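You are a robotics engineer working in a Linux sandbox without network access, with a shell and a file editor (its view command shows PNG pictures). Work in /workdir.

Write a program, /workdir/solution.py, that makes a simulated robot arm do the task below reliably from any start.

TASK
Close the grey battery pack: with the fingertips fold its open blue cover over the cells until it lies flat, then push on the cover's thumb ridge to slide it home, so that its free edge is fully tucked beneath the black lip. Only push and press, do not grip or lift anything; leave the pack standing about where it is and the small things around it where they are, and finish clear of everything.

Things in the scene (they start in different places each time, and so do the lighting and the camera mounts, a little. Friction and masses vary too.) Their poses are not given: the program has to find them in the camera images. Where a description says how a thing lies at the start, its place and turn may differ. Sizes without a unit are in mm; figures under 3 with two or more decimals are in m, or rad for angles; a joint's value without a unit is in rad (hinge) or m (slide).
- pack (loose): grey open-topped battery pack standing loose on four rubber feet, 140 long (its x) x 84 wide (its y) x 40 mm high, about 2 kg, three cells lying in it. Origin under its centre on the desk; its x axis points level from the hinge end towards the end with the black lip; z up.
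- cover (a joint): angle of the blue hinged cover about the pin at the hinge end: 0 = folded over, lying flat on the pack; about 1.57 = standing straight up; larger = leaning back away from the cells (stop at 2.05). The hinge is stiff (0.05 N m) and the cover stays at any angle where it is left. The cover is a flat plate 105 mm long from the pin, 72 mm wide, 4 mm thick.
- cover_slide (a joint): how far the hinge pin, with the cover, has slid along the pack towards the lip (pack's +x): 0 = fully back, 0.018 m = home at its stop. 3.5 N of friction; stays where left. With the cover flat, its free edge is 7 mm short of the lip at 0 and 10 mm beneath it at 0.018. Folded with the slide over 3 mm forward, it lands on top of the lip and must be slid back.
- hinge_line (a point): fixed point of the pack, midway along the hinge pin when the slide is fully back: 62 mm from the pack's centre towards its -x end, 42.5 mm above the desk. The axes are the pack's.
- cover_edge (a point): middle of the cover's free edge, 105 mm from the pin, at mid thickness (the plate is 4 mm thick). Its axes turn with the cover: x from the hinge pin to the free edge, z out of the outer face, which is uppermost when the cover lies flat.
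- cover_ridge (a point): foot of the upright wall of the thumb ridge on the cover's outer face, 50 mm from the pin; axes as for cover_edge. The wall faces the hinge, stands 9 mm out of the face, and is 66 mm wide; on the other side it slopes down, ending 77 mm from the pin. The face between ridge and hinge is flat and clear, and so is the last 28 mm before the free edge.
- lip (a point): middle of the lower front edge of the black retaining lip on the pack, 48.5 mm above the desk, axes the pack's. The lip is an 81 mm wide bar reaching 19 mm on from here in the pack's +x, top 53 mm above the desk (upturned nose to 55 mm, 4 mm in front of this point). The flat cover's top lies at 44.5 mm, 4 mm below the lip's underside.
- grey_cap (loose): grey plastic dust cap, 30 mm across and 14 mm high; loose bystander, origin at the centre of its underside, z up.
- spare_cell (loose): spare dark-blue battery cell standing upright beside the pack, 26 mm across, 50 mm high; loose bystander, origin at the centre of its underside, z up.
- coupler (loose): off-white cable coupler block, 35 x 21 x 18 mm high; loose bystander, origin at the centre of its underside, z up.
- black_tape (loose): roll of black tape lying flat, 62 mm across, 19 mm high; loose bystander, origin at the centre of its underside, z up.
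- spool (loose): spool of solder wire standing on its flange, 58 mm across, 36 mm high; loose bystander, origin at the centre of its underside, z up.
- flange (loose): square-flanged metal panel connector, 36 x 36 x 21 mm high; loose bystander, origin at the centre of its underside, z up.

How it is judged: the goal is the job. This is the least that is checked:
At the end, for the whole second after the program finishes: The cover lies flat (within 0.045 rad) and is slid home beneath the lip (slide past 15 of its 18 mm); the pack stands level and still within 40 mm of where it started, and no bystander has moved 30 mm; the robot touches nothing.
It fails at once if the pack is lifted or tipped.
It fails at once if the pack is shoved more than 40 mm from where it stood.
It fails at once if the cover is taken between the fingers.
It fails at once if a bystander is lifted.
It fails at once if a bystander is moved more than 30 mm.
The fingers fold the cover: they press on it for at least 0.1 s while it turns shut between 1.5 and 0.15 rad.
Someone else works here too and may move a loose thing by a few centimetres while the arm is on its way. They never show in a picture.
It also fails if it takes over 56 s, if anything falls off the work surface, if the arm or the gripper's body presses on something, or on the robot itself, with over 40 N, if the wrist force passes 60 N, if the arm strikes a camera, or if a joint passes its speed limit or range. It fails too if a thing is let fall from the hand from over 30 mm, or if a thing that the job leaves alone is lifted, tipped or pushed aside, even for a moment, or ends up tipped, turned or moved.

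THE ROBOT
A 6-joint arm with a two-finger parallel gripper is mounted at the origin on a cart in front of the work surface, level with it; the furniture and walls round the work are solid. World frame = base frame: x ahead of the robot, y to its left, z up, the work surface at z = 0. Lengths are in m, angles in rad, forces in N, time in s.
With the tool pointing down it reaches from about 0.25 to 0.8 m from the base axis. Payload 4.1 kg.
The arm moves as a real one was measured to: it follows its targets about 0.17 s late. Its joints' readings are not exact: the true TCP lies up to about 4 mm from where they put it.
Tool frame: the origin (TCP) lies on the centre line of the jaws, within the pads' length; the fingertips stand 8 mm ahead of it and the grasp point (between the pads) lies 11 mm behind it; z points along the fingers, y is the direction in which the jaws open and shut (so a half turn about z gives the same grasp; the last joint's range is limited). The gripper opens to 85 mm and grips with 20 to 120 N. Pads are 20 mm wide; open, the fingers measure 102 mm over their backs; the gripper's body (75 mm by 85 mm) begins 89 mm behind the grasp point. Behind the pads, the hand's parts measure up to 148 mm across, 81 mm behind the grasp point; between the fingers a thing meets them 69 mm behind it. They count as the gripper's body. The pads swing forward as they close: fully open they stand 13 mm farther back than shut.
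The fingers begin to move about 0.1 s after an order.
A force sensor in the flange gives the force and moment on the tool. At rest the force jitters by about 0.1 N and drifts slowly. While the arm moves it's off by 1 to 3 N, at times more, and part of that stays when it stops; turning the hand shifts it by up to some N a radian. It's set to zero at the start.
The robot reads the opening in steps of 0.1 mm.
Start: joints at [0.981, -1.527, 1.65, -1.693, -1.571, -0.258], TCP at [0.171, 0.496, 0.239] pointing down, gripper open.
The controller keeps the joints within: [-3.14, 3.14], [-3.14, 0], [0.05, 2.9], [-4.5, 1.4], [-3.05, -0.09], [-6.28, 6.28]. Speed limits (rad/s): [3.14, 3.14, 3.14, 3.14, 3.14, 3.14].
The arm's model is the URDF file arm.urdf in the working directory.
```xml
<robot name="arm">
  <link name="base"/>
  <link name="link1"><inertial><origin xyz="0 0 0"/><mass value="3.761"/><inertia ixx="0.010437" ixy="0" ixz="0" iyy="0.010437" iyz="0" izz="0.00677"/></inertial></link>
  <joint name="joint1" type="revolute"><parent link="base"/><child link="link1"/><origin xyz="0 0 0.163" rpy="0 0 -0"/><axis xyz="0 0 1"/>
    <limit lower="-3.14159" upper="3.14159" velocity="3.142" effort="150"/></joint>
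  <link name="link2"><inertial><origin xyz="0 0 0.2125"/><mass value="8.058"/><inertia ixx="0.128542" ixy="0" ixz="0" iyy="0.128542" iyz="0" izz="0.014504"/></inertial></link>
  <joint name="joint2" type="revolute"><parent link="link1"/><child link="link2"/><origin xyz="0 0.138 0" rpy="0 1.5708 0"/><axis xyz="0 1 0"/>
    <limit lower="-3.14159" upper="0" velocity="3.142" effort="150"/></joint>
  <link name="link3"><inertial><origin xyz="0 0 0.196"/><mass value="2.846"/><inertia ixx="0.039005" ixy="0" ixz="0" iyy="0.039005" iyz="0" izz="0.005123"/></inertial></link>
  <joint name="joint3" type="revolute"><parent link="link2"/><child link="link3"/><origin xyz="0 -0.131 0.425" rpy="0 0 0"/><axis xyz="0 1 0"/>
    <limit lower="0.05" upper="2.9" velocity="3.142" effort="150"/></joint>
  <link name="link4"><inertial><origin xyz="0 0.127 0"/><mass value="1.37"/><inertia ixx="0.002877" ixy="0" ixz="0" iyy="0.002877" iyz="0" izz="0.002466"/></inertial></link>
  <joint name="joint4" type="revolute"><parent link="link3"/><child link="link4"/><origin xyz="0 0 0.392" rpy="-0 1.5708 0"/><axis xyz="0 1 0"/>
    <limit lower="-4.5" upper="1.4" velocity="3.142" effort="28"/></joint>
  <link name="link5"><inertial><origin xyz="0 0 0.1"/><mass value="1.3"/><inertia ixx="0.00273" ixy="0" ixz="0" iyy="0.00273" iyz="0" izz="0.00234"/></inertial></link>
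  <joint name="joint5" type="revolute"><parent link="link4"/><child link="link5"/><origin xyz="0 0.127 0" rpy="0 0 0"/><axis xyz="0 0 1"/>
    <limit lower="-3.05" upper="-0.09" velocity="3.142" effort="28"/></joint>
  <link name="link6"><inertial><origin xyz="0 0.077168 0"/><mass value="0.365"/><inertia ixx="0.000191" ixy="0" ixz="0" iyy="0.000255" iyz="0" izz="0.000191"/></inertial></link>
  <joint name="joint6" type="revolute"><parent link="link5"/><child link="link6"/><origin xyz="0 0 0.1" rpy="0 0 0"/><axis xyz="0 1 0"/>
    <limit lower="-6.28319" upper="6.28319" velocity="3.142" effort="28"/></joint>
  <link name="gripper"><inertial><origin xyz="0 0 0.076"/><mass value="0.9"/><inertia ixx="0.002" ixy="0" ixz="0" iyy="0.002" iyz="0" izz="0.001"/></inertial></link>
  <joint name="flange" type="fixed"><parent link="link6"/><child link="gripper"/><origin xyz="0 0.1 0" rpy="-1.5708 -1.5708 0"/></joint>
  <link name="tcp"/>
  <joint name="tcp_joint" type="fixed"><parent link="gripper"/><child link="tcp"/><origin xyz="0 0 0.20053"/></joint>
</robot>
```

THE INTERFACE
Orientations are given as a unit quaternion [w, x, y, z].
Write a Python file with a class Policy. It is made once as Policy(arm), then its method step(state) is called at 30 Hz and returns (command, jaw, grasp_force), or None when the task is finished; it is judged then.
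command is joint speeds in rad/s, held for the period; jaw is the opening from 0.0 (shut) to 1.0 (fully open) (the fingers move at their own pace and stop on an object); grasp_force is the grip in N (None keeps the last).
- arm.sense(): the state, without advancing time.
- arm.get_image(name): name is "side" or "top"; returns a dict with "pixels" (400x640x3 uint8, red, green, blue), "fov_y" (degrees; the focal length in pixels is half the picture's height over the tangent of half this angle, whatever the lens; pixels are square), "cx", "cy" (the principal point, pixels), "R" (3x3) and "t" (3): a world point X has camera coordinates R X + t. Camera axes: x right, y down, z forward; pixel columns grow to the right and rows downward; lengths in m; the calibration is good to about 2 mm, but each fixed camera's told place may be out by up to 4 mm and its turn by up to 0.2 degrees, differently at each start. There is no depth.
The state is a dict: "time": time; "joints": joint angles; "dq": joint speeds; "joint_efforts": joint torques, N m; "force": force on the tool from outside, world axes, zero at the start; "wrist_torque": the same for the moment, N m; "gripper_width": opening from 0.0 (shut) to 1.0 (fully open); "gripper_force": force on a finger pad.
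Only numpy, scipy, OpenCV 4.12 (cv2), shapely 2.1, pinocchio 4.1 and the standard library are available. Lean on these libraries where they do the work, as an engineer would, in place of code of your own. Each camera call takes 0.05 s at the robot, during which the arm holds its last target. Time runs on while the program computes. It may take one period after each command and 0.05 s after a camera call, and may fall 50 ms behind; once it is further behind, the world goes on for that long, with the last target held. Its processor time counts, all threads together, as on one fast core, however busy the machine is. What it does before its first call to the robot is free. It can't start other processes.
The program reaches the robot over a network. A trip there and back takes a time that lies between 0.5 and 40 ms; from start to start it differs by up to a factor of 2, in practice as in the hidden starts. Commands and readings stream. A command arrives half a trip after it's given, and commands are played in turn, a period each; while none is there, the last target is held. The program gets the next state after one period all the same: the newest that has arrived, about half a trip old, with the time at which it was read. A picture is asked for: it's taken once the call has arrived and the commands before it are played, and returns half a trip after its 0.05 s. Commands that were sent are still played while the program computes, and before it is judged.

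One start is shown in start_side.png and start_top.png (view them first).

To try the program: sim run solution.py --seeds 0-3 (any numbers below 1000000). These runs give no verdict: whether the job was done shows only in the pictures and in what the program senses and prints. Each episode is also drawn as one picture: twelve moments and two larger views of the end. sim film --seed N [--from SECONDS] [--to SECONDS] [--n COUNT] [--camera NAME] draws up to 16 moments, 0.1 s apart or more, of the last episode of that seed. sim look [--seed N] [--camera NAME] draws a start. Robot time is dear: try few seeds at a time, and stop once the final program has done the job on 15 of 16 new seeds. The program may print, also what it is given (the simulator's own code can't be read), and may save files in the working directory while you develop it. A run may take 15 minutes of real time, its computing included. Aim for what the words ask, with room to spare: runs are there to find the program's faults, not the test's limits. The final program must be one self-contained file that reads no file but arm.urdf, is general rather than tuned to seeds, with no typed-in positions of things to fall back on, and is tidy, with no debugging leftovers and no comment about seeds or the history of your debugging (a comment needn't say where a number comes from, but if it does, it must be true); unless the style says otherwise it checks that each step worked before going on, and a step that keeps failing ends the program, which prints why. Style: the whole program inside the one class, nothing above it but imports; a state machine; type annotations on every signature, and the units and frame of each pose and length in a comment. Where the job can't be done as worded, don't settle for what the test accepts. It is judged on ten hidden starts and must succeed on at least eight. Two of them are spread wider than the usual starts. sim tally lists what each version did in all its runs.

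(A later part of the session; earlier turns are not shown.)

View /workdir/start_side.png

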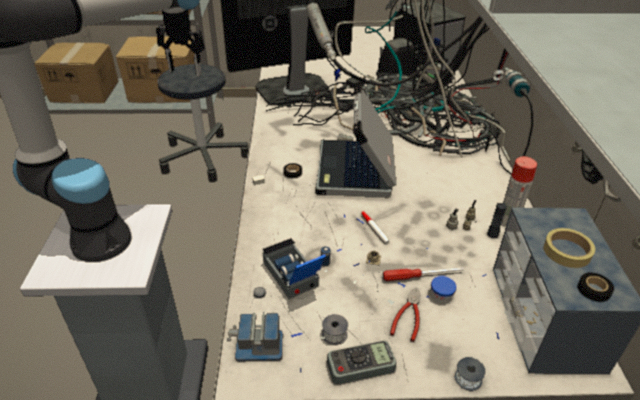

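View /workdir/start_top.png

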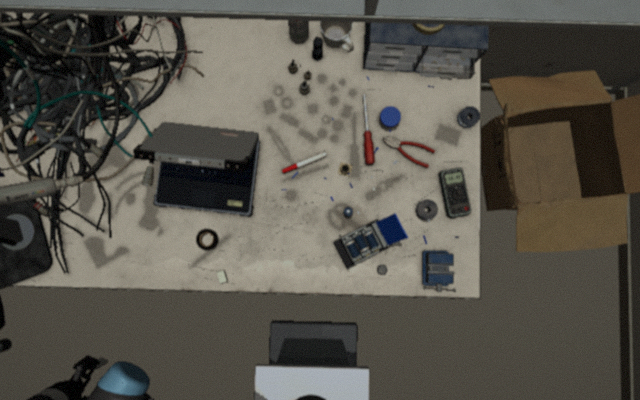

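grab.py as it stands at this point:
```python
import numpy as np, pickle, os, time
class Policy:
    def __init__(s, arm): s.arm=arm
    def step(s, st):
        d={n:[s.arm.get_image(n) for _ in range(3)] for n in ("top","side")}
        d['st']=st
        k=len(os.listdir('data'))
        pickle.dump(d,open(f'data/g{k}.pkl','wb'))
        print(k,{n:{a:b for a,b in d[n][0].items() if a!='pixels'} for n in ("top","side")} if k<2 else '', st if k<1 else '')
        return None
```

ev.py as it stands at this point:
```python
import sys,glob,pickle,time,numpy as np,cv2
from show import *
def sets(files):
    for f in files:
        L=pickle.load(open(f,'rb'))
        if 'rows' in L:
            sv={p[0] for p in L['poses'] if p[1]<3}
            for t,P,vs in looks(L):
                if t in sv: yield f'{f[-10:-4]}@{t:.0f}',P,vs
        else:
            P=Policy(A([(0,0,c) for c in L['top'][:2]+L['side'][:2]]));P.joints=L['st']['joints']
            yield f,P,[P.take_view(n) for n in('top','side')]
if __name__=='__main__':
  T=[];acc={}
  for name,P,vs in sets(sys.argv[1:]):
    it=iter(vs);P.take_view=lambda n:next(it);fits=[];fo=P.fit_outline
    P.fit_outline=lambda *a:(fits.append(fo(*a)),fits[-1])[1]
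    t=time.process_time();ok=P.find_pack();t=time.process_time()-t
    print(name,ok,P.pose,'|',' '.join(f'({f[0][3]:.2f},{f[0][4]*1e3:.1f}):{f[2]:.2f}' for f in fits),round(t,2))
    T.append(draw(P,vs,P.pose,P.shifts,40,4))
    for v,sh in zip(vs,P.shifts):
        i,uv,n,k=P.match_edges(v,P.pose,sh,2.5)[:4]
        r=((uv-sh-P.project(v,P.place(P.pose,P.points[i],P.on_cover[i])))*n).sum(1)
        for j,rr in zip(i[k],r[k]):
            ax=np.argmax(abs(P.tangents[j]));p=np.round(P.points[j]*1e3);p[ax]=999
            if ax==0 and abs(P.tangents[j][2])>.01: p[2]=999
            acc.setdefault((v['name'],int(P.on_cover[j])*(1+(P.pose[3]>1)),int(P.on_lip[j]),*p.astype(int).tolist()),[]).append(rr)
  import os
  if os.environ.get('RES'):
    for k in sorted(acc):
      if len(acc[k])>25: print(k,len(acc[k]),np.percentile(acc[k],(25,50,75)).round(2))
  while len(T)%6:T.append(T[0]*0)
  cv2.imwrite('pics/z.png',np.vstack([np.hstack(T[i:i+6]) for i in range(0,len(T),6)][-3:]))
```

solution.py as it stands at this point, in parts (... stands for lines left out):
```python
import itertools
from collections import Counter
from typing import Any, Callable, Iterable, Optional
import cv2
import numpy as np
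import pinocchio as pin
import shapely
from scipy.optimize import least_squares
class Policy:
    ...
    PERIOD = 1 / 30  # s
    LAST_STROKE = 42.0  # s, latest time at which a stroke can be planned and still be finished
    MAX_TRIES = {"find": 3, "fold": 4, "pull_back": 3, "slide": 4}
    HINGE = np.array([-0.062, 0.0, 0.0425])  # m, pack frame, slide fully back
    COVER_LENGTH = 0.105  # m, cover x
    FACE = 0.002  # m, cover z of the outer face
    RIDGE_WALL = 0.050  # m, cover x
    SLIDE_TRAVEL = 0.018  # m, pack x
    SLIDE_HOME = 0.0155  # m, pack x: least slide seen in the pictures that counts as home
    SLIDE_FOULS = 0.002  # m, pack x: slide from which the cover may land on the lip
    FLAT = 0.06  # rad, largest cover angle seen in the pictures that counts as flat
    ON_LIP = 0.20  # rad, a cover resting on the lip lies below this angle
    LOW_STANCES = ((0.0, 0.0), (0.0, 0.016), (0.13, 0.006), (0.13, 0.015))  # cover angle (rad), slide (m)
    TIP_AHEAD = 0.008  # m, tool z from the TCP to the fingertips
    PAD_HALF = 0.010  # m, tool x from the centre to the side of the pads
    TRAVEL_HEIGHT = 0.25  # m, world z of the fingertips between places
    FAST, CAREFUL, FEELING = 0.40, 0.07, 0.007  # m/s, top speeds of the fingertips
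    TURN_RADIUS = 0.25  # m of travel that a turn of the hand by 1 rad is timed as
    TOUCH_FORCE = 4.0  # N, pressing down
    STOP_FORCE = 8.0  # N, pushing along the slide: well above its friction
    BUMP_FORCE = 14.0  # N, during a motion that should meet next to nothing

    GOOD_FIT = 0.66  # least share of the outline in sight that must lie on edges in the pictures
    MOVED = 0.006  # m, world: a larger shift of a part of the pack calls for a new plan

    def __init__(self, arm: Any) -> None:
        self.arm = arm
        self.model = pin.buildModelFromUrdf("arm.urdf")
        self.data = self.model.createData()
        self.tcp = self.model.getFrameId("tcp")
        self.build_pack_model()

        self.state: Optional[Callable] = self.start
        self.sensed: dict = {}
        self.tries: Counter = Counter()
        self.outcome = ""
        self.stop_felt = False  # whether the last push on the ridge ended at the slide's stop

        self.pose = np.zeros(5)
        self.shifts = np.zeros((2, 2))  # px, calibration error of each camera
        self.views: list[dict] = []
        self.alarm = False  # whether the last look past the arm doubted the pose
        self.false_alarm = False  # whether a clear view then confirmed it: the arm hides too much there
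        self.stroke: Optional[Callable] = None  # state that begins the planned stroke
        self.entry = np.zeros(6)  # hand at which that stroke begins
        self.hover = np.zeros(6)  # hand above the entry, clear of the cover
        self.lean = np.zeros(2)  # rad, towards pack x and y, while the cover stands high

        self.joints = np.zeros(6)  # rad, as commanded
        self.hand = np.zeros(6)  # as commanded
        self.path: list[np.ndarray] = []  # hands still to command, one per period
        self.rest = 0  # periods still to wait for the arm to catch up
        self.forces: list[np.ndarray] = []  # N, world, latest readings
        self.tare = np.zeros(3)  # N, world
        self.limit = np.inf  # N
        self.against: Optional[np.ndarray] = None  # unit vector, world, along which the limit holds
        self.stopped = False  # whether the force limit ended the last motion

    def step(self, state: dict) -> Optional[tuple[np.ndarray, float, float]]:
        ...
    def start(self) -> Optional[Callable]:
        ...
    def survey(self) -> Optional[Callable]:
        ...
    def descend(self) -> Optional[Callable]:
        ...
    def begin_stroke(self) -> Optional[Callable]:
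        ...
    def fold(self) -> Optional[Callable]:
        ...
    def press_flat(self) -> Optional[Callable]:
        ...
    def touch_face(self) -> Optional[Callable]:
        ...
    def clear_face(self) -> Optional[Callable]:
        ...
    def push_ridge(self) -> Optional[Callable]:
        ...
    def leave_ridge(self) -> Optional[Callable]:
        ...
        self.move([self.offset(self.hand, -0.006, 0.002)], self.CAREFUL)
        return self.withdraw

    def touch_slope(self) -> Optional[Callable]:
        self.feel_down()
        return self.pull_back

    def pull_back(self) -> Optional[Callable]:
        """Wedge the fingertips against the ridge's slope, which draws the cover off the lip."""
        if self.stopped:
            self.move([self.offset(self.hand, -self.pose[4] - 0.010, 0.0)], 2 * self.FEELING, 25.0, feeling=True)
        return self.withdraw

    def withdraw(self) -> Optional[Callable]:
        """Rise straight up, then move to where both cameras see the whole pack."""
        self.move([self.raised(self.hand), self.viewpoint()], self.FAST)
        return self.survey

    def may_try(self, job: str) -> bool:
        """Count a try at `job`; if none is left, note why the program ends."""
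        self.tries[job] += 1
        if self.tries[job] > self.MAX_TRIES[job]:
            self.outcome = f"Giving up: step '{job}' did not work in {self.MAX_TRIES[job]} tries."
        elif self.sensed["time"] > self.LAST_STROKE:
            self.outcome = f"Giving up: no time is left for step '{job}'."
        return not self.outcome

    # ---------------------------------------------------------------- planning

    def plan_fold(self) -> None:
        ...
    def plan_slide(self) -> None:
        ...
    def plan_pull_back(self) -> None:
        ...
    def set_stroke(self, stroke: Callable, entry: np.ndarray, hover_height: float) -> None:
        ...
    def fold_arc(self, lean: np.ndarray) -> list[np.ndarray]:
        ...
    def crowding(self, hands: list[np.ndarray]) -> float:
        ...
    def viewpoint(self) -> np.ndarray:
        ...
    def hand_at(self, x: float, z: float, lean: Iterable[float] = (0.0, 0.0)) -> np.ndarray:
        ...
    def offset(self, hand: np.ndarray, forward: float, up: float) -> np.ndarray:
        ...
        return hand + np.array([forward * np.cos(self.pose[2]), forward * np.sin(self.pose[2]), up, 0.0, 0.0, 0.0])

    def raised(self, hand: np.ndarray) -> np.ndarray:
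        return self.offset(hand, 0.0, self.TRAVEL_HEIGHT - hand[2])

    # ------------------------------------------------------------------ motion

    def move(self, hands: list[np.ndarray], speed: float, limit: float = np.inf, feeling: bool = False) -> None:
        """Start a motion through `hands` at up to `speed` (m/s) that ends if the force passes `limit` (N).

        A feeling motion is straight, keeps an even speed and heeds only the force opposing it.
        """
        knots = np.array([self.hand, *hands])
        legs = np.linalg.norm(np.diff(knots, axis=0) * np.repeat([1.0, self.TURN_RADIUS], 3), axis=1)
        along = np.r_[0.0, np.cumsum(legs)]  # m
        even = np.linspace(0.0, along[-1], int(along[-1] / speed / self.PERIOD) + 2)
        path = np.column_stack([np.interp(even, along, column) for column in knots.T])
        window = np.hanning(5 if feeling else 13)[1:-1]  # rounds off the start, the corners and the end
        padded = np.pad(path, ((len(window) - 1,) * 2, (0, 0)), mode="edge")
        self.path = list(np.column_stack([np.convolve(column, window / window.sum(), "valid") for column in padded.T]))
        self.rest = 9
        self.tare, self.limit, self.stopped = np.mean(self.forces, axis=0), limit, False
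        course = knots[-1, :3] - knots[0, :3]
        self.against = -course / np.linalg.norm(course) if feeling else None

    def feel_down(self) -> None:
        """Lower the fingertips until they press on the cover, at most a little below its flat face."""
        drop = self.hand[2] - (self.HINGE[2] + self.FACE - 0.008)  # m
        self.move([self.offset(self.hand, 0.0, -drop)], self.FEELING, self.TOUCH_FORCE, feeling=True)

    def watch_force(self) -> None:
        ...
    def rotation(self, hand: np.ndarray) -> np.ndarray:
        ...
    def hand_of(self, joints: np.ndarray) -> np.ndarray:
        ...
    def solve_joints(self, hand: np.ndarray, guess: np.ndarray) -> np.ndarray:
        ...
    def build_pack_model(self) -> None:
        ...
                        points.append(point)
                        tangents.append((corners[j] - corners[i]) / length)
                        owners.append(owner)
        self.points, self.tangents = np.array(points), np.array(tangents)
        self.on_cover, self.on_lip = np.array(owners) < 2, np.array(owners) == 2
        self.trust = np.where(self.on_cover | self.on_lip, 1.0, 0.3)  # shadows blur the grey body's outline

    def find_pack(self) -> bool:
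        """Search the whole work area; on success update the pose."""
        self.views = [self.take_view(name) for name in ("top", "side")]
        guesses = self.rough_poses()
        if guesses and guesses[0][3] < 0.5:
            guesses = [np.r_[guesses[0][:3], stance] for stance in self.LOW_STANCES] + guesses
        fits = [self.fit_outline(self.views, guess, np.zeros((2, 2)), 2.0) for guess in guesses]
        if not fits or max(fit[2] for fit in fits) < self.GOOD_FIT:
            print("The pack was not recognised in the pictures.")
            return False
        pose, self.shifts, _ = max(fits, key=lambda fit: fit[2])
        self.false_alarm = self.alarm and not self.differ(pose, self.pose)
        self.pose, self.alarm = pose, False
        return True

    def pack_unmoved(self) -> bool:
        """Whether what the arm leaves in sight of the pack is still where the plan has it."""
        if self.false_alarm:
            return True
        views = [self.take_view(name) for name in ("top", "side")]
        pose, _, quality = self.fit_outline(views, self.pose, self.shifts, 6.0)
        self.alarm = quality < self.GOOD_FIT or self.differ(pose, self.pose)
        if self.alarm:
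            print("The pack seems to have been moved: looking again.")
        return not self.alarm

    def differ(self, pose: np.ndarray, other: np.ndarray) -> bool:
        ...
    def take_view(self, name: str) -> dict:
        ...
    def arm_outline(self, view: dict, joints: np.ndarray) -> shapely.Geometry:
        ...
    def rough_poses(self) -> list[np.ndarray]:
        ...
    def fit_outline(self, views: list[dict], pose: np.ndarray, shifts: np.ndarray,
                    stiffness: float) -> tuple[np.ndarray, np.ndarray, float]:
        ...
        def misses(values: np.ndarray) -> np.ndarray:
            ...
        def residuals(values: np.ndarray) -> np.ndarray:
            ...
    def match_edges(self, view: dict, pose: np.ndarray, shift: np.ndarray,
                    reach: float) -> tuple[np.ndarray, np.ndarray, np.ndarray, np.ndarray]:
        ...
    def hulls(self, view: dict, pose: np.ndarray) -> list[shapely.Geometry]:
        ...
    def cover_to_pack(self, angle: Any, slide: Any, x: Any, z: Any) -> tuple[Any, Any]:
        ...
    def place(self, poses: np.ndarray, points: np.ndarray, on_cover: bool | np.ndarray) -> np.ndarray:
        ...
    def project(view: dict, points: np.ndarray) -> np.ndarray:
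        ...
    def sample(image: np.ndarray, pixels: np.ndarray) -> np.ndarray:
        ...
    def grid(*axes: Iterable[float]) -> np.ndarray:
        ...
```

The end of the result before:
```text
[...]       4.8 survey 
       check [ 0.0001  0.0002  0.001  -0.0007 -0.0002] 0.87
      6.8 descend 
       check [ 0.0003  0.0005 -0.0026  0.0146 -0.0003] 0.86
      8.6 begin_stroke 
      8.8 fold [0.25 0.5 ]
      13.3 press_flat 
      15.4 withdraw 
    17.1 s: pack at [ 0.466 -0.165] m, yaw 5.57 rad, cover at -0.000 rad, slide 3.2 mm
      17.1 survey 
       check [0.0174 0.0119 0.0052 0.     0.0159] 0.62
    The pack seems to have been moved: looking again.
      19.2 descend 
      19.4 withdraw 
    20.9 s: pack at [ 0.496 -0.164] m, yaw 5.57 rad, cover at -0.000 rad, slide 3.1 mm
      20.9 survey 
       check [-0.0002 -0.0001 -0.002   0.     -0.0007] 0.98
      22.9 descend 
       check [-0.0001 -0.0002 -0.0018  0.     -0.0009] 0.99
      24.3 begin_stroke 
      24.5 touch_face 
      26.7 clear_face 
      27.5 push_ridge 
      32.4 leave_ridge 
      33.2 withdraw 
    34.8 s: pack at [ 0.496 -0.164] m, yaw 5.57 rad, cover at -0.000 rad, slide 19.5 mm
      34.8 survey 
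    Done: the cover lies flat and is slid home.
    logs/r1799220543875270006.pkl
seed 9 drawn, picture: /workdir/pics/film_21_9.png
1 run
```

```bash
cd /workdir; python3 - <<'E'
import pickle,numpy as np
np.set_printoptions(precision=1,suppress=True,linewidth=200)
for f in ('logs/r1799220428205190370.pkl','logs/r1799220432615235088.pkl'):
  R=pickle.load(open(f,'rb'))['rows'];print(f)
  for i,r in enumerate(R):
    if r[1]=='touch_slope' and R[i-1][1]!='touch_slope': F0=r[4]
    if (r[1]=='pull_back' and i%3==0) or (r[1]=='touch_slope' and R[i+12][1]=='pull_back' and i%3==0):
        p=r[5];ax=np.array([np.cos(p[2]),np.sin(p[2]),0]);F=r[4]-F0
        print(round(r[0],1),r[1],np.array([(r[3][:3]-np.r_[p[:2],0])@ax*1e3,r[3][2]*1e3,F@ax,F[2]]))
E
```

```text
logs/r1799220428205190370.pkl
24.1 touch_slope [24.2 55.8  0.2 -0.1]
24.2 touch_slope [24.2 55.1  0.3  3.2]
24.3 touch_slope [24.1 54.8 -0.1  9. ]
24.4 touch_slope [24.1 54.9 -0.1  4.9]
24.5 pull_back [24.1 55.  -0.2  3.1]
24.6 pull_back [24.1 55.1  0.2  2.6]
24.7 pull_back [23.8 55.1  2.4  2.7]
24.8 pull_back [22.8 55.1  2.8  2.5]
24.9 pull_back [21.5 55.1  2.9  2.1]
25.0 pull_back [20.2 55.2  3.3  2.6]
25.1 pull_back [18.7 55.1  1.8  0.8]
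25.2 pull_back [17.3 55.1  1.5  0.6]
25.3 pull_back [15.9 55.1  1.7  0.5]
25.4 pull_back [14.5 55.1  1.8  0.6]
25.5 pull_back [13.1 55.1  2.2  0.8]
25.6 pull_back [11.8 55.1  2.1  1.2]
25.7 pull_back [10.3 55.1  0.1 -0.4]
25.8 pull_back [ 9.  55.   0.4 -0.2]
25.9 pull_back [ 8.3 55.   0.5 -0. ]
26.0 pull_back [ 8.1 55.   0.5  0. ]
34.9 touch_slope [23.4 46.2  0.4  0. ]
35.0 touch_slope [23.4 45.6  0.5  2.8]
35.0 touch_slope [23.4 45.   0.7  5.7]
35.1 touch_slope [23.4 45.   0.8  4.5]
35.2 pull_back [23.5 45.2  0.6  3.1]
35.4 pull_back [23.4 45.3  0.8  2.6]
35.5 pull_back [23.3 45.3  2.8  2.9]
35.5 pull_back [22.6 45.3  4.4  3.5]
35.6 pull_back [21.4 45.4  4.5  3.3]
35.8 pull_back [20.  45.4  4.2  3.3]
35.9 pull_back [18.8 45.4  6.7  4.4]
36.0 pull_back [17.7 45.5  9.2  5.9]
36.0 pull_back [16.5 45.6 11.1  7. ]
36.1 pull_back [15.4 45.7 13.5  8.6]
36.2 pull_back [14.2 45.8 16.2 10.2]
36.4 pull_back [13.1 45.9 18.4 12.3]
36.5 pull_back [12.  46.1 22.1 14.2]
36.5 pull_back [11.2 46.2 23.7 16.2]
36.6 pull_back [11.  46.2 25.5 16.7]
36.8 pull_back [11.  46.3 22.7 15.9]
36.9 pull_back [11.5 46.5 13.1 10.8]
logs/r1799220432615235088.pkl
25.0 touch_slope [28.  56.2 -0.1 -0.2]
25.1 touch_slope [28.1 55.7 -0.8  3.7]
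25.2 touch_slope [28.2 55.4 -2.5  7.8]
25.3 touch_slope [28.2 55.6 -1.8  3.9]
25.4 pull_back [28.1 55.7 -1.3  2.7]
25.5 pull_back [28.1 55.7 -0.9  2.5]
25.6 pull_back [27.7 55.8  1.1  1.3]
25.7 pull_back [26.6 55.7  0.3  0.7]
25.8 pull_back [25.2 55.6  0.7  0.2]
25.9 pull_back [24.  55.7  1.5  1.1]
26.0 pull_back [22.8 55.8  2.6  2.1]
26.1 pull_back [21.5 56.   3.7  3.1]
26.2 pull_back [20.3 56.1  5.1  3.5]
26.3 pull_back [19.  56.2  4.9  3.6]
26.4 pull_back [17.5 56.2  4.8  3. ]
26.5 pull_back [16.1 56.1  4.9  3.5]
26.6 pull_back [14.5 56.   3.3  2. ]
26.7 pull_back [13.1 56.   3.1  2.3]
26.8 pull_back [11.7 56.   3.2  2.4]
26.9 pull_back [10.1 55.8  1.5  0.6]
27.0 pull_back [ 9.  55.7  1.4  0.5]
27.1 pull_back [ 8.5 55.7  1.9  0.7]
36.5 touch_slope [23.4 44.4  0.1  1.6]
36.6 touch_slope [23.5 43.9 -0.3  3.7]
36.8 touch_slope [23.5 43.4 -0.7  5.4]
36.9 touch_slope [23.6 43.7 -0.5  3.2]
37.0 pull_back [23.6 43.8 -0.5  2.6]
37.0 pull_back [23.5 43.9 -0.3  2.6]
37.1 pull_back [23.2 44.   2.8  2.1]
37.2 pull_back [22.4 44.1  3.9  2.4]
37.4 pull_back [21.1 44.1  3.9  2.6]
37.5 pull_back [19.8 44.1  3.8  2.3]
37.5 pull_back [18.5 44.2  5.2  3.1]
37.6 pull_back [17.3 44.4  6.8  4. ]
37.8 pull_back [16.1 44.6  8.3  5.1]
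37.9 pull_back [15.  44.8 10.   5.8]
38.0 pull_back [13.8 44.9 11.4  7.1]
38.0 pull_back [12.7 45.1 13.7  7.9]
38.1 pull_back [11.6 45.3 14.7  8.9]
38.2 pull_back [10.9 45.4 15.2  9.8]
38.4 pull_back [10.6 45.5 15.7  9.6]
```

```bash
cd /workdir; python3 - <<'E'
s=open('solution.py').read()
def rep(a,b):
    global s
    assert s.count(a)==1,a
    s=s.replace(a,b)
a=s.index('    def pull_back'); b=s.index('    def withdraw')
s=s[:a]+'''    def pull_back(self) -> Optional[Callable]:
        """Wedge the fingertips a short way against the ridge's slope, drawing the cover off the lip."""
        if not self.stopped:
            print("The fingertips did not meet the cover.")
            return self.withdraw
        self.move([self.offset(self.hand, -0.007, 0.0)], 2 * self.FEELING, self.STOP_FORCE + 2.0,
                  feeling=True, touching=True)
        return self.follow_cover

    def follow_cover(self) -> Optional[Callable]:
        """Follow the sinking cover down, until its rear stop is felt or the slope is used up."""
        if self.stopped or np.linalg.norm(self.hand[:2] - self.entry[:2]) > self.pose[4] + 0.020:
            return self.withdraw
        self.feel_down(touching=True)
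        return self.pull_back

'''+s[b:]
rep('''    def move(self, hands: list[np.ndarray], speed: float, limit: float = np.inf, feeling: bool = False) -> None:''',
'''    def move(self, hands: list[np.ndarray], speed: float, limit: float = np.inf,
             feeling: bool = False, touching: bool = False) -> None:''')
rep('''heeds only the force opposing it.
''','''heeds only the force opposing it.
        The force sensor is zeroed first, unless the fingertips are already touching something.
''')
rep('''        self.rest = 9
        self.tare, self.limit, self.stopped = np.mean(self.forces, axis=0), limit, False
''','''        self.rest, self.limit, self.stopped = 9, limit, False
        if not touching:
            self.tare = np.mean(self.forces, axis=0)
''')
rep("def feel_down(self) -> None","def feel_down(self, touching: bool = False) -> None")
rep("self.TOUCH_FORCE, feeling=True)","self.TOUCH_FORCE, feeling=True, touching=touching)")
open('solution.py','w').write(s)
E
cat solution.py logger.txt > dev.py;  cat dev.py induce.txt > dev_lip.py
sim run dev_lip.py --seeds 4,5 | grep -v 'fit \|check '
cat > grab.py <<'E'
import numpy as np, pickle, time
class Policy:
    def __init__(s, arm): s.arm=arm
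    def step(s, st):
        d={n:[s.arm.get_image(n) for _ in range(2)] for n in ("top","side")}
        d['st']=st; f=f'data/h{time.time_ns()%10**12}.pkl'
        pickle.dump(d,open(f,'wb')); print(f)
E
sim run grab.py --seeds 12-41 | grep -o 'seed [0-9]*\|data/.*' | paste - - > map.txt
export OMP_NUM_THREADS=1 OPENBLAS_NUM_THREADS=1; python3 ev.py $(cut -f2 map.txt) | paste <(cut -f1 map.txt) -
```

```text
seed 4: ran (46.19 s, 2.16 s of it while the program computed)
  peaks (forces smoothed over 0.04 s; joint_speed as a share of its limit): {'wrist_N': 12.0, 'joint_speed': 0.33}
  printed:
      0.0 start 
      0.0 survey 
      0.5 pre 
      3.2 pre2 
      4.8 pre3 
      6.4 pre4 
      7.9 pre5 
      8.7 withdraw 
    10.2 s: pack at [ 0.479 -0.032] m, yaw 4.33 rad, cover at 1.033 rad, slide 6.1 mm
      10.2 survey 
      12.0 descend 
      13.5 begin_stroke 
      13.7 fold [0. 0.]
      15.8 press_flat 
      16.6 withdraw 
    18.2 s: pack at [ 0.479 -0.032] m, yaw 4.33 rad, cover at 0.147 rad, slide 6.2 mm
      18.2 survey 
      20.4 descend 
      21.6 begin_stroke 
      21.8 touch_slope 
      24.5 pull_back 
      25.4 follow_cover 
      26.9 pull_back 
      28.0 follow_cover 
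      28.1 withdraw 
    29.6 s: pack at [ 0.479 -0.032] m, yaw 4.33 rad, cover at -0.000 rad, slide 1.7 mm
      29.6 survey 
      31.9 descend 
      33.2 begin_stroke 
      33.5 touch_face 
      35.7 clear_face 
      36.4 push_ridge 
      41.8 leave_ridge 
      42.6 withdraw 
    44.1 s: pack at [ 0.479 -0.033] m, yaw 4.33 rad, cover at -0.000 rad, slide 19.1 mm
      44.1 survey 
    Done: the cover lies flat and is slid home.
    logs/r1799220730620262916.pkl
seed 5: ran (50.54 s, 2.08 s of it while the program computed)
  peaks (forces smoothed over 0.04 s; joint_speed as a share of its limit): {'wrist_N': 12.73, 'joint_speed': 0.3}
  printed:
      0.0 start 
      0.0 survey 
      0.6 pre 
      3.9 pre2 
      5.7 pre3 
      7.3 pre4 
      8.8 pre5 
      9.6 withdraw 
    11.1 s: pack at [ 0.624 -0.092] m, yaw 0.52 rad, cover at 0.982 rad, slide 9.7 mm
      11.1 survey 
      12.9 descend 
      14.3 begin_stroke 
      14.6 fold [0. 0.]
      16.5 press_flat 
      17.5 withdraw 
    19.2 s: pack at [ 0.624 -0.092] m, yaw 0.52 rad, cover at 0.145 rad, slide 10.0 mm
      19.2 survey 
      21.4 descend 
      22.6 begin_stroke 
      22.9 touch_slope 
      25.4 pull_back 
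      26.4 follow_cover 
      26.8 pull_back 
      27.8 follow_cover 
      28.2 pull_back 
      29.1 follow_cover 
      29.6 pull_back 
      30.6 follow_cover 
      31.9 pull_back 
      32.9 follow_cover 
      32.9 withdraw 
    34.5 s: pack at [ 0.624 -0.092] m, yaw 0.52 rad, cover at -0.000 rad, slide 2.5 mm
      34.5 survey 
      36.7 descend 
      38.1 begin_stroke 
      38.3 touch_face 
      40.5 clear_face 
      41.2 push_ridge 
      46.1 leave_ridge 
      46.9 withdraw 
    48.5 s: pack at [ 0.625 -0.092] m, yaw 0.52 rad, cover at 0.000 rad, slide 19.1 mm
      48.5 survey 
    Done: the cover lies flat and is slid home.
    logs/r1799220728873609557.pkl
seed 4 drawn, picture: /workdir/pics/film_23_4.png
seed 5 drawn, picture: /workdir/pics/film_23_5.png
2 run
seed 12	data/h752339095209.pkl True [ 0.59   -0.0607  3.733   1.7615 -0.0012] | (1.76,-1.2):0.88 (0.12,22.0):0.40 0.7
seed 13	data/h752517800443.pkl True [0.468  0.1545 2.513  1.6669 0.0032] | (1.67,3.2):0.88 (0.18,19.8):0.18 0.68
seed 14	data/h751549554664.pkl True [ 0.525   0.0134 -0.0262  1.8611 -0.0022] | (1.86,-2.2):0.74 (-0.00,-3.0):0.15 0.54
seed 15	data/h757415379581.pkl True [ 0.4952  0.0004  5.3025  1.845  -0.0008] | (1.85,-0.8):0.93 (0.14,19.4):0.33 0.55
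seed 16	data/h763973357130.pkl True [ 0.5082 -0.1299  2.4026  1.8595 -0.0014] | (1.86,-1.4):0.85 (0.00,-3.0):0.20 0.51
seed 17	data/h762732203891.pkl True [ 0.5827 -0.0545  0.051   1.8264  0.0002] | (1.83,0.2):0.84 (-0.00,4.3):0.22 0.62
seed 18	data/h766517468818.pkl True [ 0.5692  0.0664  2.7394  1.944  -0.    ] | (1.94,-0.0):0.87 (0.12,-2.3):0.49 0.68
seed 19	data/h772390917349.pkl True [ 0.5428 -0.0454  0.8977  1.7564 -0.001 ] | (1.76,-1.0):0.92 (0.19,8.1):0.18 0.48
seed 20	data/h773528721146.pkl True [ 0.5307 -0.1237  4.8113  1.9151  0.0002] | (1.92,0.2):0.89 (1.12,3.2):0.18 0.55
seed 21	data/h775324203417.pkl True [ 0.5328  0.0186  3.0179  1.7182 -0.0012] | (1.72,-1.2):0.79 (0.00,4.0):0.19 0.62
seed 22	data/h779244403125.pkl True [ 0.52   -0.1625  5.8339  1.8025 -0.0005] | (1.80,-0.5):0.90 (1.69,-3.0):0.11 0.68
seed 23	data/h783204335473.pkl True [ 0.6182 -0.0466  0.4564  1.8961  0.0011] | (1.90,1.1):0.93 (-0.00,-3.0):0.22 0.69
seed 24	data/h784560258159.pkl True [ 0.478   0.112   6.0011  1.6984 -0.0019] | (1.70,-1.9):0.80 (0.12,16.4):0.22 0.74
seed 25	data/h786499228008.pkl True [ 0.4521  0.0284  4.2413  1.7351 -0.0003] | (1.74,-0.3):0.83 (0.31,-1.2):0.20 0.47
seed 26	data/h791060123003.pkl True [ 0.5199  0.0782  0.2586  1.889  -0.0011] | (1.89,-1.1):0.78 (0.12,16.6):0.21 0.72
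seed 27	data/h793761158475.pkl True [ 0.547  -0.0821  1.6077  1.9625 -0.0009] | (1.96,-0.9):0.93 (0.00,3.0):0.65 0.63
seed 28	data/h795061664153.pkl True [ 0.5195 -0.0064  2.3667  1.9182 -0.0002] | (1.92,-0.2):0.90 (0.00,-3.0):0.17 0.51
seed 29	data/h798291503332.pkl True [ 0.558  -0.0715  3.9333  1.6891 -0.0009] | (1.69,-0.9):0.93 (0.17,2.7):0.19 0.39
seed 30	data/h803387464606.pkl True [ 0.61    0.0031  2.8021  1.9157 -0.0003] | (1.92,-0.3):0.87 (0.29,-1.0):0.18 0.39
seed 31	data/h803540295947.pkl True [ 0.568  -0.1219  2.3891  1.9058 -0.0001] | (1.91,-0.1):0.69 (-0.00,-2.8):0.27 0.54
seed 32	data/h810182735849.pkl True [ 0.5945  0.0063  5.0885  1.9232 -0.    ] | (1.92,-0.0):0.97 (0.12,16.6):0.40 0.66
seed 33	data/h813621143048.pkl True [ 0.5441  0.0416  2.6366  1.8575 -0.0002] | (1.86,-0.2):0.94 (0.14,19.0):0.21 0.59
seed 34	data/h815102654288.pkl True [ 0.5429 -0.0288  1.8655  1.8124 -0.0002] | (1.81,-0.2):0.90 (0.19,17.9):0.45 0.67
seed 35	The pack was not recognised in the pictures.
seed 36	data/h813230097564.pkl False [0. 0. 0. 0. 0.] | (1.67,-2.6):0.64 (0.13,17.3):0.21 0.72
seed 37	data/h820704526544.pkl True [0.5158 0.024  0.3961 1.8815 0.0004] | (1.88,0.4):0.90 (0.17,13.9):0.17 0.69
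seed 38	data/h822213400739.pkl True [ 0.6055 -0.109   2.2048  1.797  -0.    ] | (1.80,-0.0):0.82 (0.12,17.9):0.18 0.54
seed 39	data/h823652246214.pkl True [ 0.6326 -0.0837  4.6147  1.9712 -0.0015] | (1.97,-1.5):0.91 (0.12,15.6):0.20 0.5
seed 40	data/h824069545566.pkl True [ 0.5939 -0.058   2.5375  1.8479  0.0006] | (1.85,0.6):0.93 (0.17,19.2):0.40 0.4
seed 41	The pack was not recognised in the pictures.
	data/h832249378942.pkl False [0. 0. 0. 0. 0.] | (1.71,-3.0):0.51 (0.33,-1.5):0.22 0.47
	data/h829973117981.pkl True [ 0.573   0.0502  3.8891  1.7773 -0.003 ] | (1.78,-3.0):0.85 (0.28,1.7):0.22 0.29
Traceback (most recent call last):
  File "/workdir/ev.py", line 33, in <module>
    cv2.imwrite('pics/z.png',np.vstack([np.hstack(T[i:i+6]) for i in range(0,len(T),6)][-3:]))
                                        ~~~~~~~~~^^^^^^^^^^
ValueError: all the input array dimensions except for the concatenation axis must match exactly, but along dimension 0, the array at index 0 has size 640 and the array at index 5 has size 352
```

```bash
cd /workdir; export OMP_NUM_THREADS=1 OPENBLAS_NUM_THREADS=1; sed -i 's/T.append(draw(P,vs,P.pose,P.shifts,40,4))/b=max(fits,key=lambda f:f[2]);P.pose,P.shifts=b[:2];T.append(draw(P,vs,P.pose,P.shifts,44,4))/' ev.py; python3 ev.py $(grep -E 'seed (14|31|35|40|26|21)\s' map.txt | cut -f2)
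```

View /workdir/pics/z.png

```text
data/h751549554664.pkl True [ 0.525   0.0134 -0.0262  1.8611 -0.0022] | (1.86,-2.2):0.74 (-0.00,-3.0):0.15 0.7
data/h775324203417.pkl True [ 0.5328  0.0186  3.0179  1.7182 -0.0012] | (1.72,-1.2):0.79 (0.00,4.0):0.19 0.67
data/h791060123003.pkl True [ 0.5199  0.0782  0.2586  1.889  -0.0011] | (1.89,-1.1):0.78 (0.12,16.6):0.21 0.67
data/h803540295947.pkl True [ 0.568  -0.1219  2.3891  1.9058 -0.0001] | (1.91,-0.1):0.69 (-0.00,-2.8):0.27 0.73
The pack was not recognised in the pictures.
data/h813230097564.pkl False [0. 0. 0. 0. 0.] | (1.67,-2.6):0.64 (0.13,17.3):0.21 0.69
The pack was not recognised in the pictures.
data/h832249378942.pkl False [0. 0. 0. 0. 0.] | (1.71,-3.0):0.51 (0.33,-1.5):0.22 0.59
```

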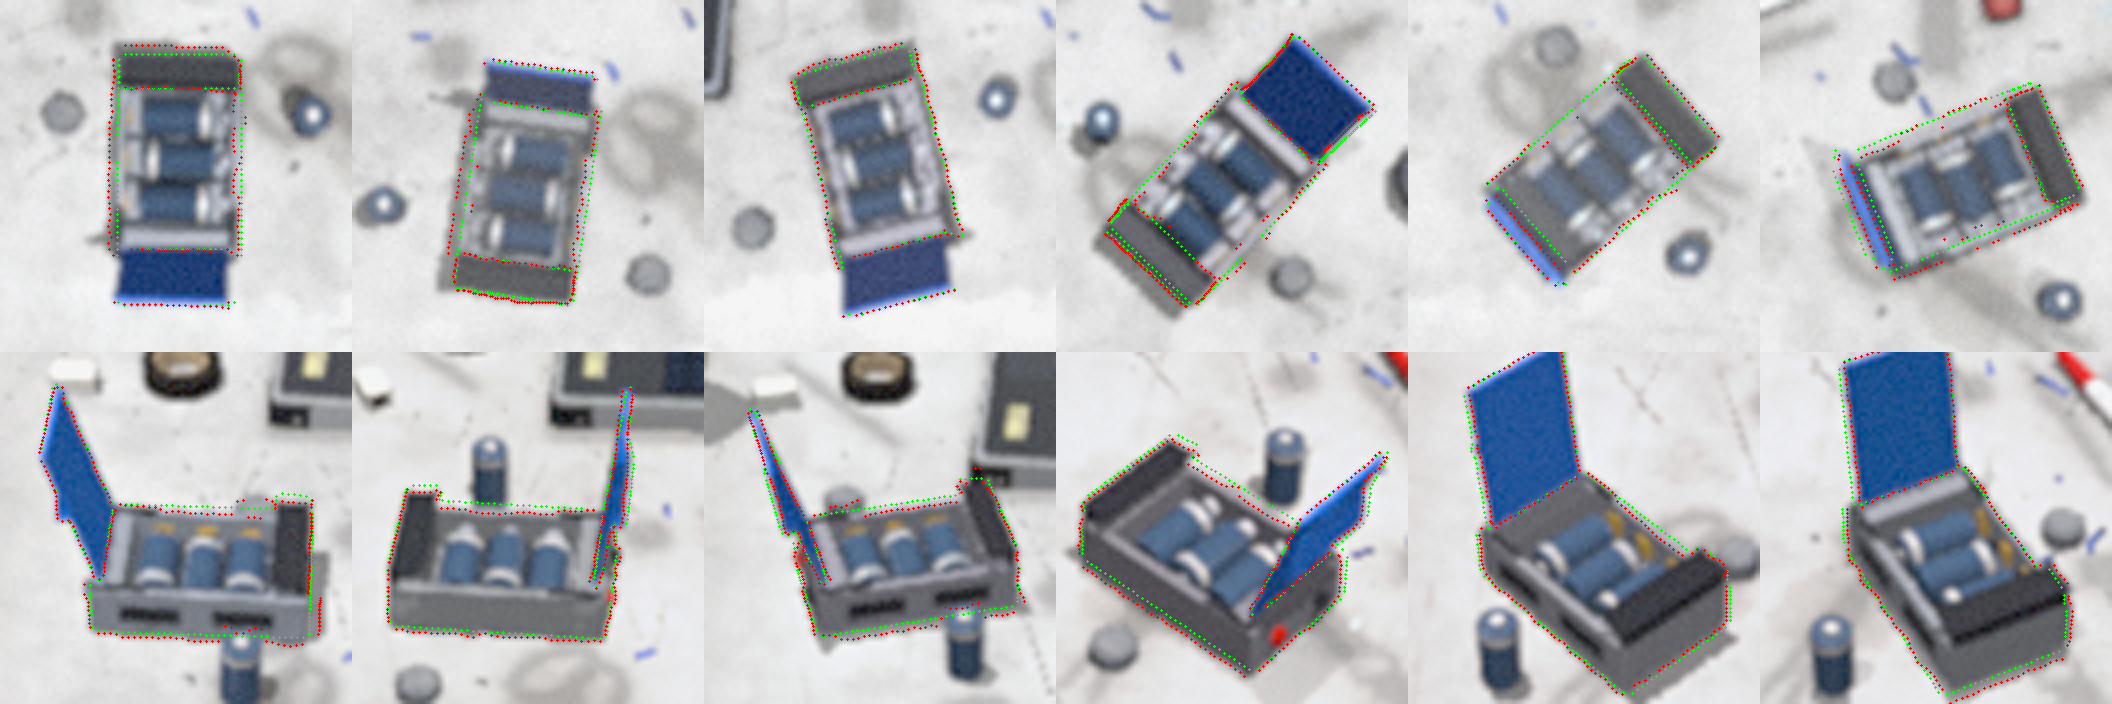

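```bash
cd /workdir; python3 - <<'E'
s=open('solution.py').read()
def rep(a,b):
    global s
    assert s.count(a)==1,a
    s=s.replace(a,b)
a=s.index('    def find_pack'); b=s.index('    def pack_unmoved')
s=s[:a]+'''    def find_pack(self) -> bool:
        """Search the whole work area; on success update the pose."""
        self.views = [self.take_view(name) for name in ("top", "side")]

        def best_fit(guesses: Iterable[np.ndarray], *earlier: tuple) -> tuple[np.ndarray, np.ndarray, float]:
            fits = [self.fit_outline(self.views, guess, np.zeros((2, 2)), 2.0) for guess in guesses]
            return max([*earlier, *fits], key=lambda each: each[2])

        fit = best_fit(self.rough_poses(), (self.pose, self.shifts, 0.0))
        fit = best_fit([fit[0] + (0.0, 0.0, turn, 0.0, 0.0) for turn in (-0.1, 0.1)], fit)
        if fit[0][3] < 0.5:
            fit = best_fit([np.r_[fit[0][:3], stance] for stance in self.LOW_STANCES], fit)
        if fit[2] < self.GOOD_FIT:
            print("The pack was not recognised in the pictures.")
            return False
        self.false_alarm, self.alarm = self.alarm and not self.differ(fit[0], self.pose), False
        self.pose, self.shifts, self.quality = fit
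        return True

'''+s[b:]
rep("quality < self.GOOD_FIT or","quality < 0.75 * self.quality or")
rep("GOOD_FIT = 0.66 ","GOOD_FIT = 0.5 ")
rep('''        self.views: list[dict] = []
''','''        self.quality = 0.0  # share of the outline that matched in the last clear view
        self.views: list[dict] = []
''')
open('solution.py','w').write(s)
E
export OMP_NUM_THREADS=1 OPENBLAS_NUM_THREADS=1; sed -i "s/f'({f\[0\]\[3\]:.2f},/f'({f[0][2]:.2f},{f[0][3]:.2f},/" ev.py;  python3 ev.py $(cut -f2 map.txt) 2>&1| paste <(cut -f1 map.txt) - | sed 's/data.*pkl//'; python3 ev.py $(grep -E 'seed (14|31|35|40|24|37)\s' map.txt | cut -f2) >/dev/null
```

View /workdir/pics/z.png

```text
seed 12	 True [ 0.5899 -0.0606  3.7317  1.7614 -0.0012] | (3.73,1.76,-1.2):0.88 (3.75,0.12,22.0):0.40 (3.73,1.76,-1.2):0.88 (3.73,1.76,-1.2):0.88 0.88
seed 13	 True [0.468  0.1545 2.5132 1.667  0.0032] | (2.51,1.67,3.2):0.88 (3.33,0.18,19.8):0.18 (2.51,1.67,3.2):0.88 (2.51,1.67,3.2):0.88 0.89
seed 14	 True [ 0.525   0.0133 -0.0262  1.8611 -0.0022] | (-0.03,1.86,-2.2):0.74 (3.10,-0.00,-3.0):0.15 (-0.03,1.86,-2.2):0.74 (-0.03,1.86,-2.2):0.74 0.86
seed 15	 True [ 0.4952  0.0004  5.3025  1.845  -0.0008] | (5.30,1.85,-0.8):0.93 (-0.02,0.14,19.4):0.33 (5.30,1.84,-0.8):0.93 (5.30,1.84,-0.8):0.93 0.78
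seed 16	 True [ 0.5082 -0.1299  2.4024  1.8593 -0.0014] | (2.40,1.86,-1.4):0.85 (3.06,0.00,-3.0):0.20 (2.40,1.86,-1.4):0.85 (2.40,1.86,-1.4):0.85 0.84
seed 17	 True [ 0.5827 -0.0545  0.0511  1.8263  0.0002] | (0.05,1.83,0.2):0.84 (3.38,-0.00,4.3):0.22 (0.05,1.83,0.2):0.84 (0.05,1.83,0.2):0.84 0.76
seed 18	 True [ 0.5692  0.0664  2.7394  1.944  -0.    ] | (2.74,1.94,-0.0):0.87 (2.74,0.12,-2.3):0.49 (2.74,1.94,-0.0):0.87 (2.74,1.94,-0.0):0.87 0.89
seed 19	 True [ 0.5428 -0.0454  0.8976  1.7564 -0.0009] | (0.90,1.76,-1.0):0.92 (3.09,0.19,8.1):0.18 (0.90,1.76,-0.9):0.92 (0.90,1.76,-0.9):0.92 0.71
seed 20	 True [ 0.5307 -0.1237  4.8112  1.9151  0.0002] | (4.81,1.92,0.2):0.89 (2.90,1.12,3.2):0.18 (4.81,1.92,0.1):0.89 (4.81,1.92,0.2):0.89 0.7
seed 21	 True [ 0.5328  0.0186  3.0179  1.7182 -0.0012] | (3.02,1.72,-1.2):0.79 (3.38,0.00,4.0):0.19 (3.02,1.72,-1.0):0.78 (3.02,1.72,-1.2):0.79 0.76
seed 22	 True [ 0.52   -0.1625  5.8339  1.8025 -0.0005] | (5.83,1.80,-0.5):0.90 (3.43,1.69,-3.0):0.11 (5.83,1.80,-0.5):0.90 (5.83,1.80,-0.5):0.90 0.77
seed 23	 True [ 0.6182 -0.0466  0.4564  1.8961  0.0011] | (0.46,1.90,1.1):0.93 (3.07,-0.00,-3.0):0.22 (0.46,1.90,1.1):0.93 (0.46,1.90,1.1):0.93 0.76
seed 24	 True [ 0.478   0.112   6.0011  1.6983 -0.0019] | (6.00,1.70,-1.9):0.80 (3.40,0.12,16.4):0.22 (6.00,1.70,-1.9):0.81 (6.00,1.70,-1.8):0.80 0.7
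seed 25	 True [ 0.4521  0.0284  4.2413  1.7351 -0.0003] | (4.24,1.74,-0.3):0.83 (3.53,0.31,-1.2):0.20 (4.24,1.74,-0.3):0.83 (4.24,1.74,-0.3):0.83 0.4
seed 26	 True [ 0.5199  0.0782  0.2586  1.889  -0.0011] | (0.26,1.89,-1.1):0.78 (3.34,0.12,16.6):0.21 (0.26,1.89,-1.1):0.76 (0.26,1.89,-1.1):0.77 0.67
seed 27	 True [ 0.547  -0.0821  1.6086  1.9626 -0.0009] | (1.61,1.96,-0.9):0.93 (1.59,0.00,3.0):0.65 (1.61,1.96,-1.0):0.92 (1.61,1.96,-0.9):0.93 0.68
seed 28	 True [ 0.5195 -0.0064  2.3667  1.9182 -0.0002] | (2.37,1.92,-0.2):0.90 (3.07,0.00,-3.0):0.17 (2.37,1.92,-0.2):0.90 (2.37,1.92,-0.2):0.90 0.53
seed 29	 True [ 0.558  -0.0715  3.9331  1.6891 -0.0009] | (3.93,1.69,-0.9):0.93 (3.52,0.17,2.7):0.19 (3.93,1.69,-0.9):0.93 (3.93,1.69,-0.9):0.93 0.46
seed 30	 True [ 0.61    0.0031  2.802   1.9157 -0.0003] | (2.80,1.92,-0.3):0.87 (3.54,0.29,-1.0):0.18 (2.80,1.92,-0.3):0.87 (2.80,1.92,-0.3):0.87 0.49
seed 31	 True [ 0.568  -0.1219  2.3891  1.9058 -0.0001] | (2.39,1.91,-0.1):0.69 (3.06,-0.00,-2.8):0.27 (2.39,1.91,-0.0):0.69 (2.39,1.91,-0.1):0.69 0.53
seed 32	 True [ 0.5945  0.0063  5.0885  1.9232 -0.    ] | (5.09,1.92,-0.0):0.97 (-0.03,0.12,16.6):0.40 (5.09,1.92,-0.1):0.97 (5.09,1.92,-0.1):0.97 0.52
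seed 33	 True [ 0.5441  0.0416  2.6366  1.8575 -0.0002] | (2.64,1.86,-0.2):0.94 (3.36,0.14,19.0):0.21 (2.64,1.86,-0.3):0.94 (2.64,1.86,-0.3):0.94 0.48
seed 34	 True [ 0.5429 -0.0288  1.8655  1.8124 -0.0002] | (1.87,1.81,-0.2):0.90 (-0.02,0.19,17.9):0.45 (1.87,1.81,-0.2):0.90 (1.87,1.81,-0.2):0.90 0.51
seed 35	 True [ 0.5128 -0.1092  5.4307  1.6663 -0.0001] | (5.44,1.67,-2.6):0.64 (3.34,0.13,17.3):0.21 (5.43,1.67,-0.1):0.75 (5.44,1.67,-0.4):0.65 0.56
seed 36	 True [0.5158 0.024  0.3967 1.8813 0.0004] | (0.40,1.88,0.4):0.90 (3.39,0.17,13.9):0.17 (0.40,1.88,0.4):0.90 (0.40,1.88,0.4):0.90 0.51
seed 37	 True [ 0.6056 -0.109   2.205   1.797   0.    ] | (2.20,1.80,-0.0):0.82 (3.41,0.12,17.9):0.18 (2.21,1.80,0.0):0.82 (2.20,1.80,0.0):0.81 0.51
seed 38	 True [ 0.6327 -0.0836  4.6149  1.9712 -0.0015] | (4.61,1.97,-1.5):0.91 (3.39,0.12,15.6):0.20 (4.62,1.97,-1.5):0.91 (4.61,1.97,-1.5):0.91 0.48
seed 39	 True [ 0.5939 -0.058   2.5375  1.8479  0.0006] | (2.54,1.85,0.6):0.93 (-0.02,0.17,19.2):0.40 (2.54,1.85,0.6):0.93 (2.54,1.85,0.6):0.93 0.46
seed 40	 True [ 0.6101 -0.122   5.1235  1.7078 -0.003 ] | (5.11,1.71,-3.0):0.51 (3.63,0.33,-1.5):0.22 (5.12,1.71,-3.0):0.57 (5.13,1.71,-3.0):0.55 0.47
seed 41	 True [ 0.573   0.0502  3.889   1.7773 -0.003 ] | (3.89,1.78,-3.0):0.85 (3.65,0.28,1.7):0.22 (3.89,1.78,-3.0):0.86 (3.89,1.78,-3.0):0.86 0.39
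```

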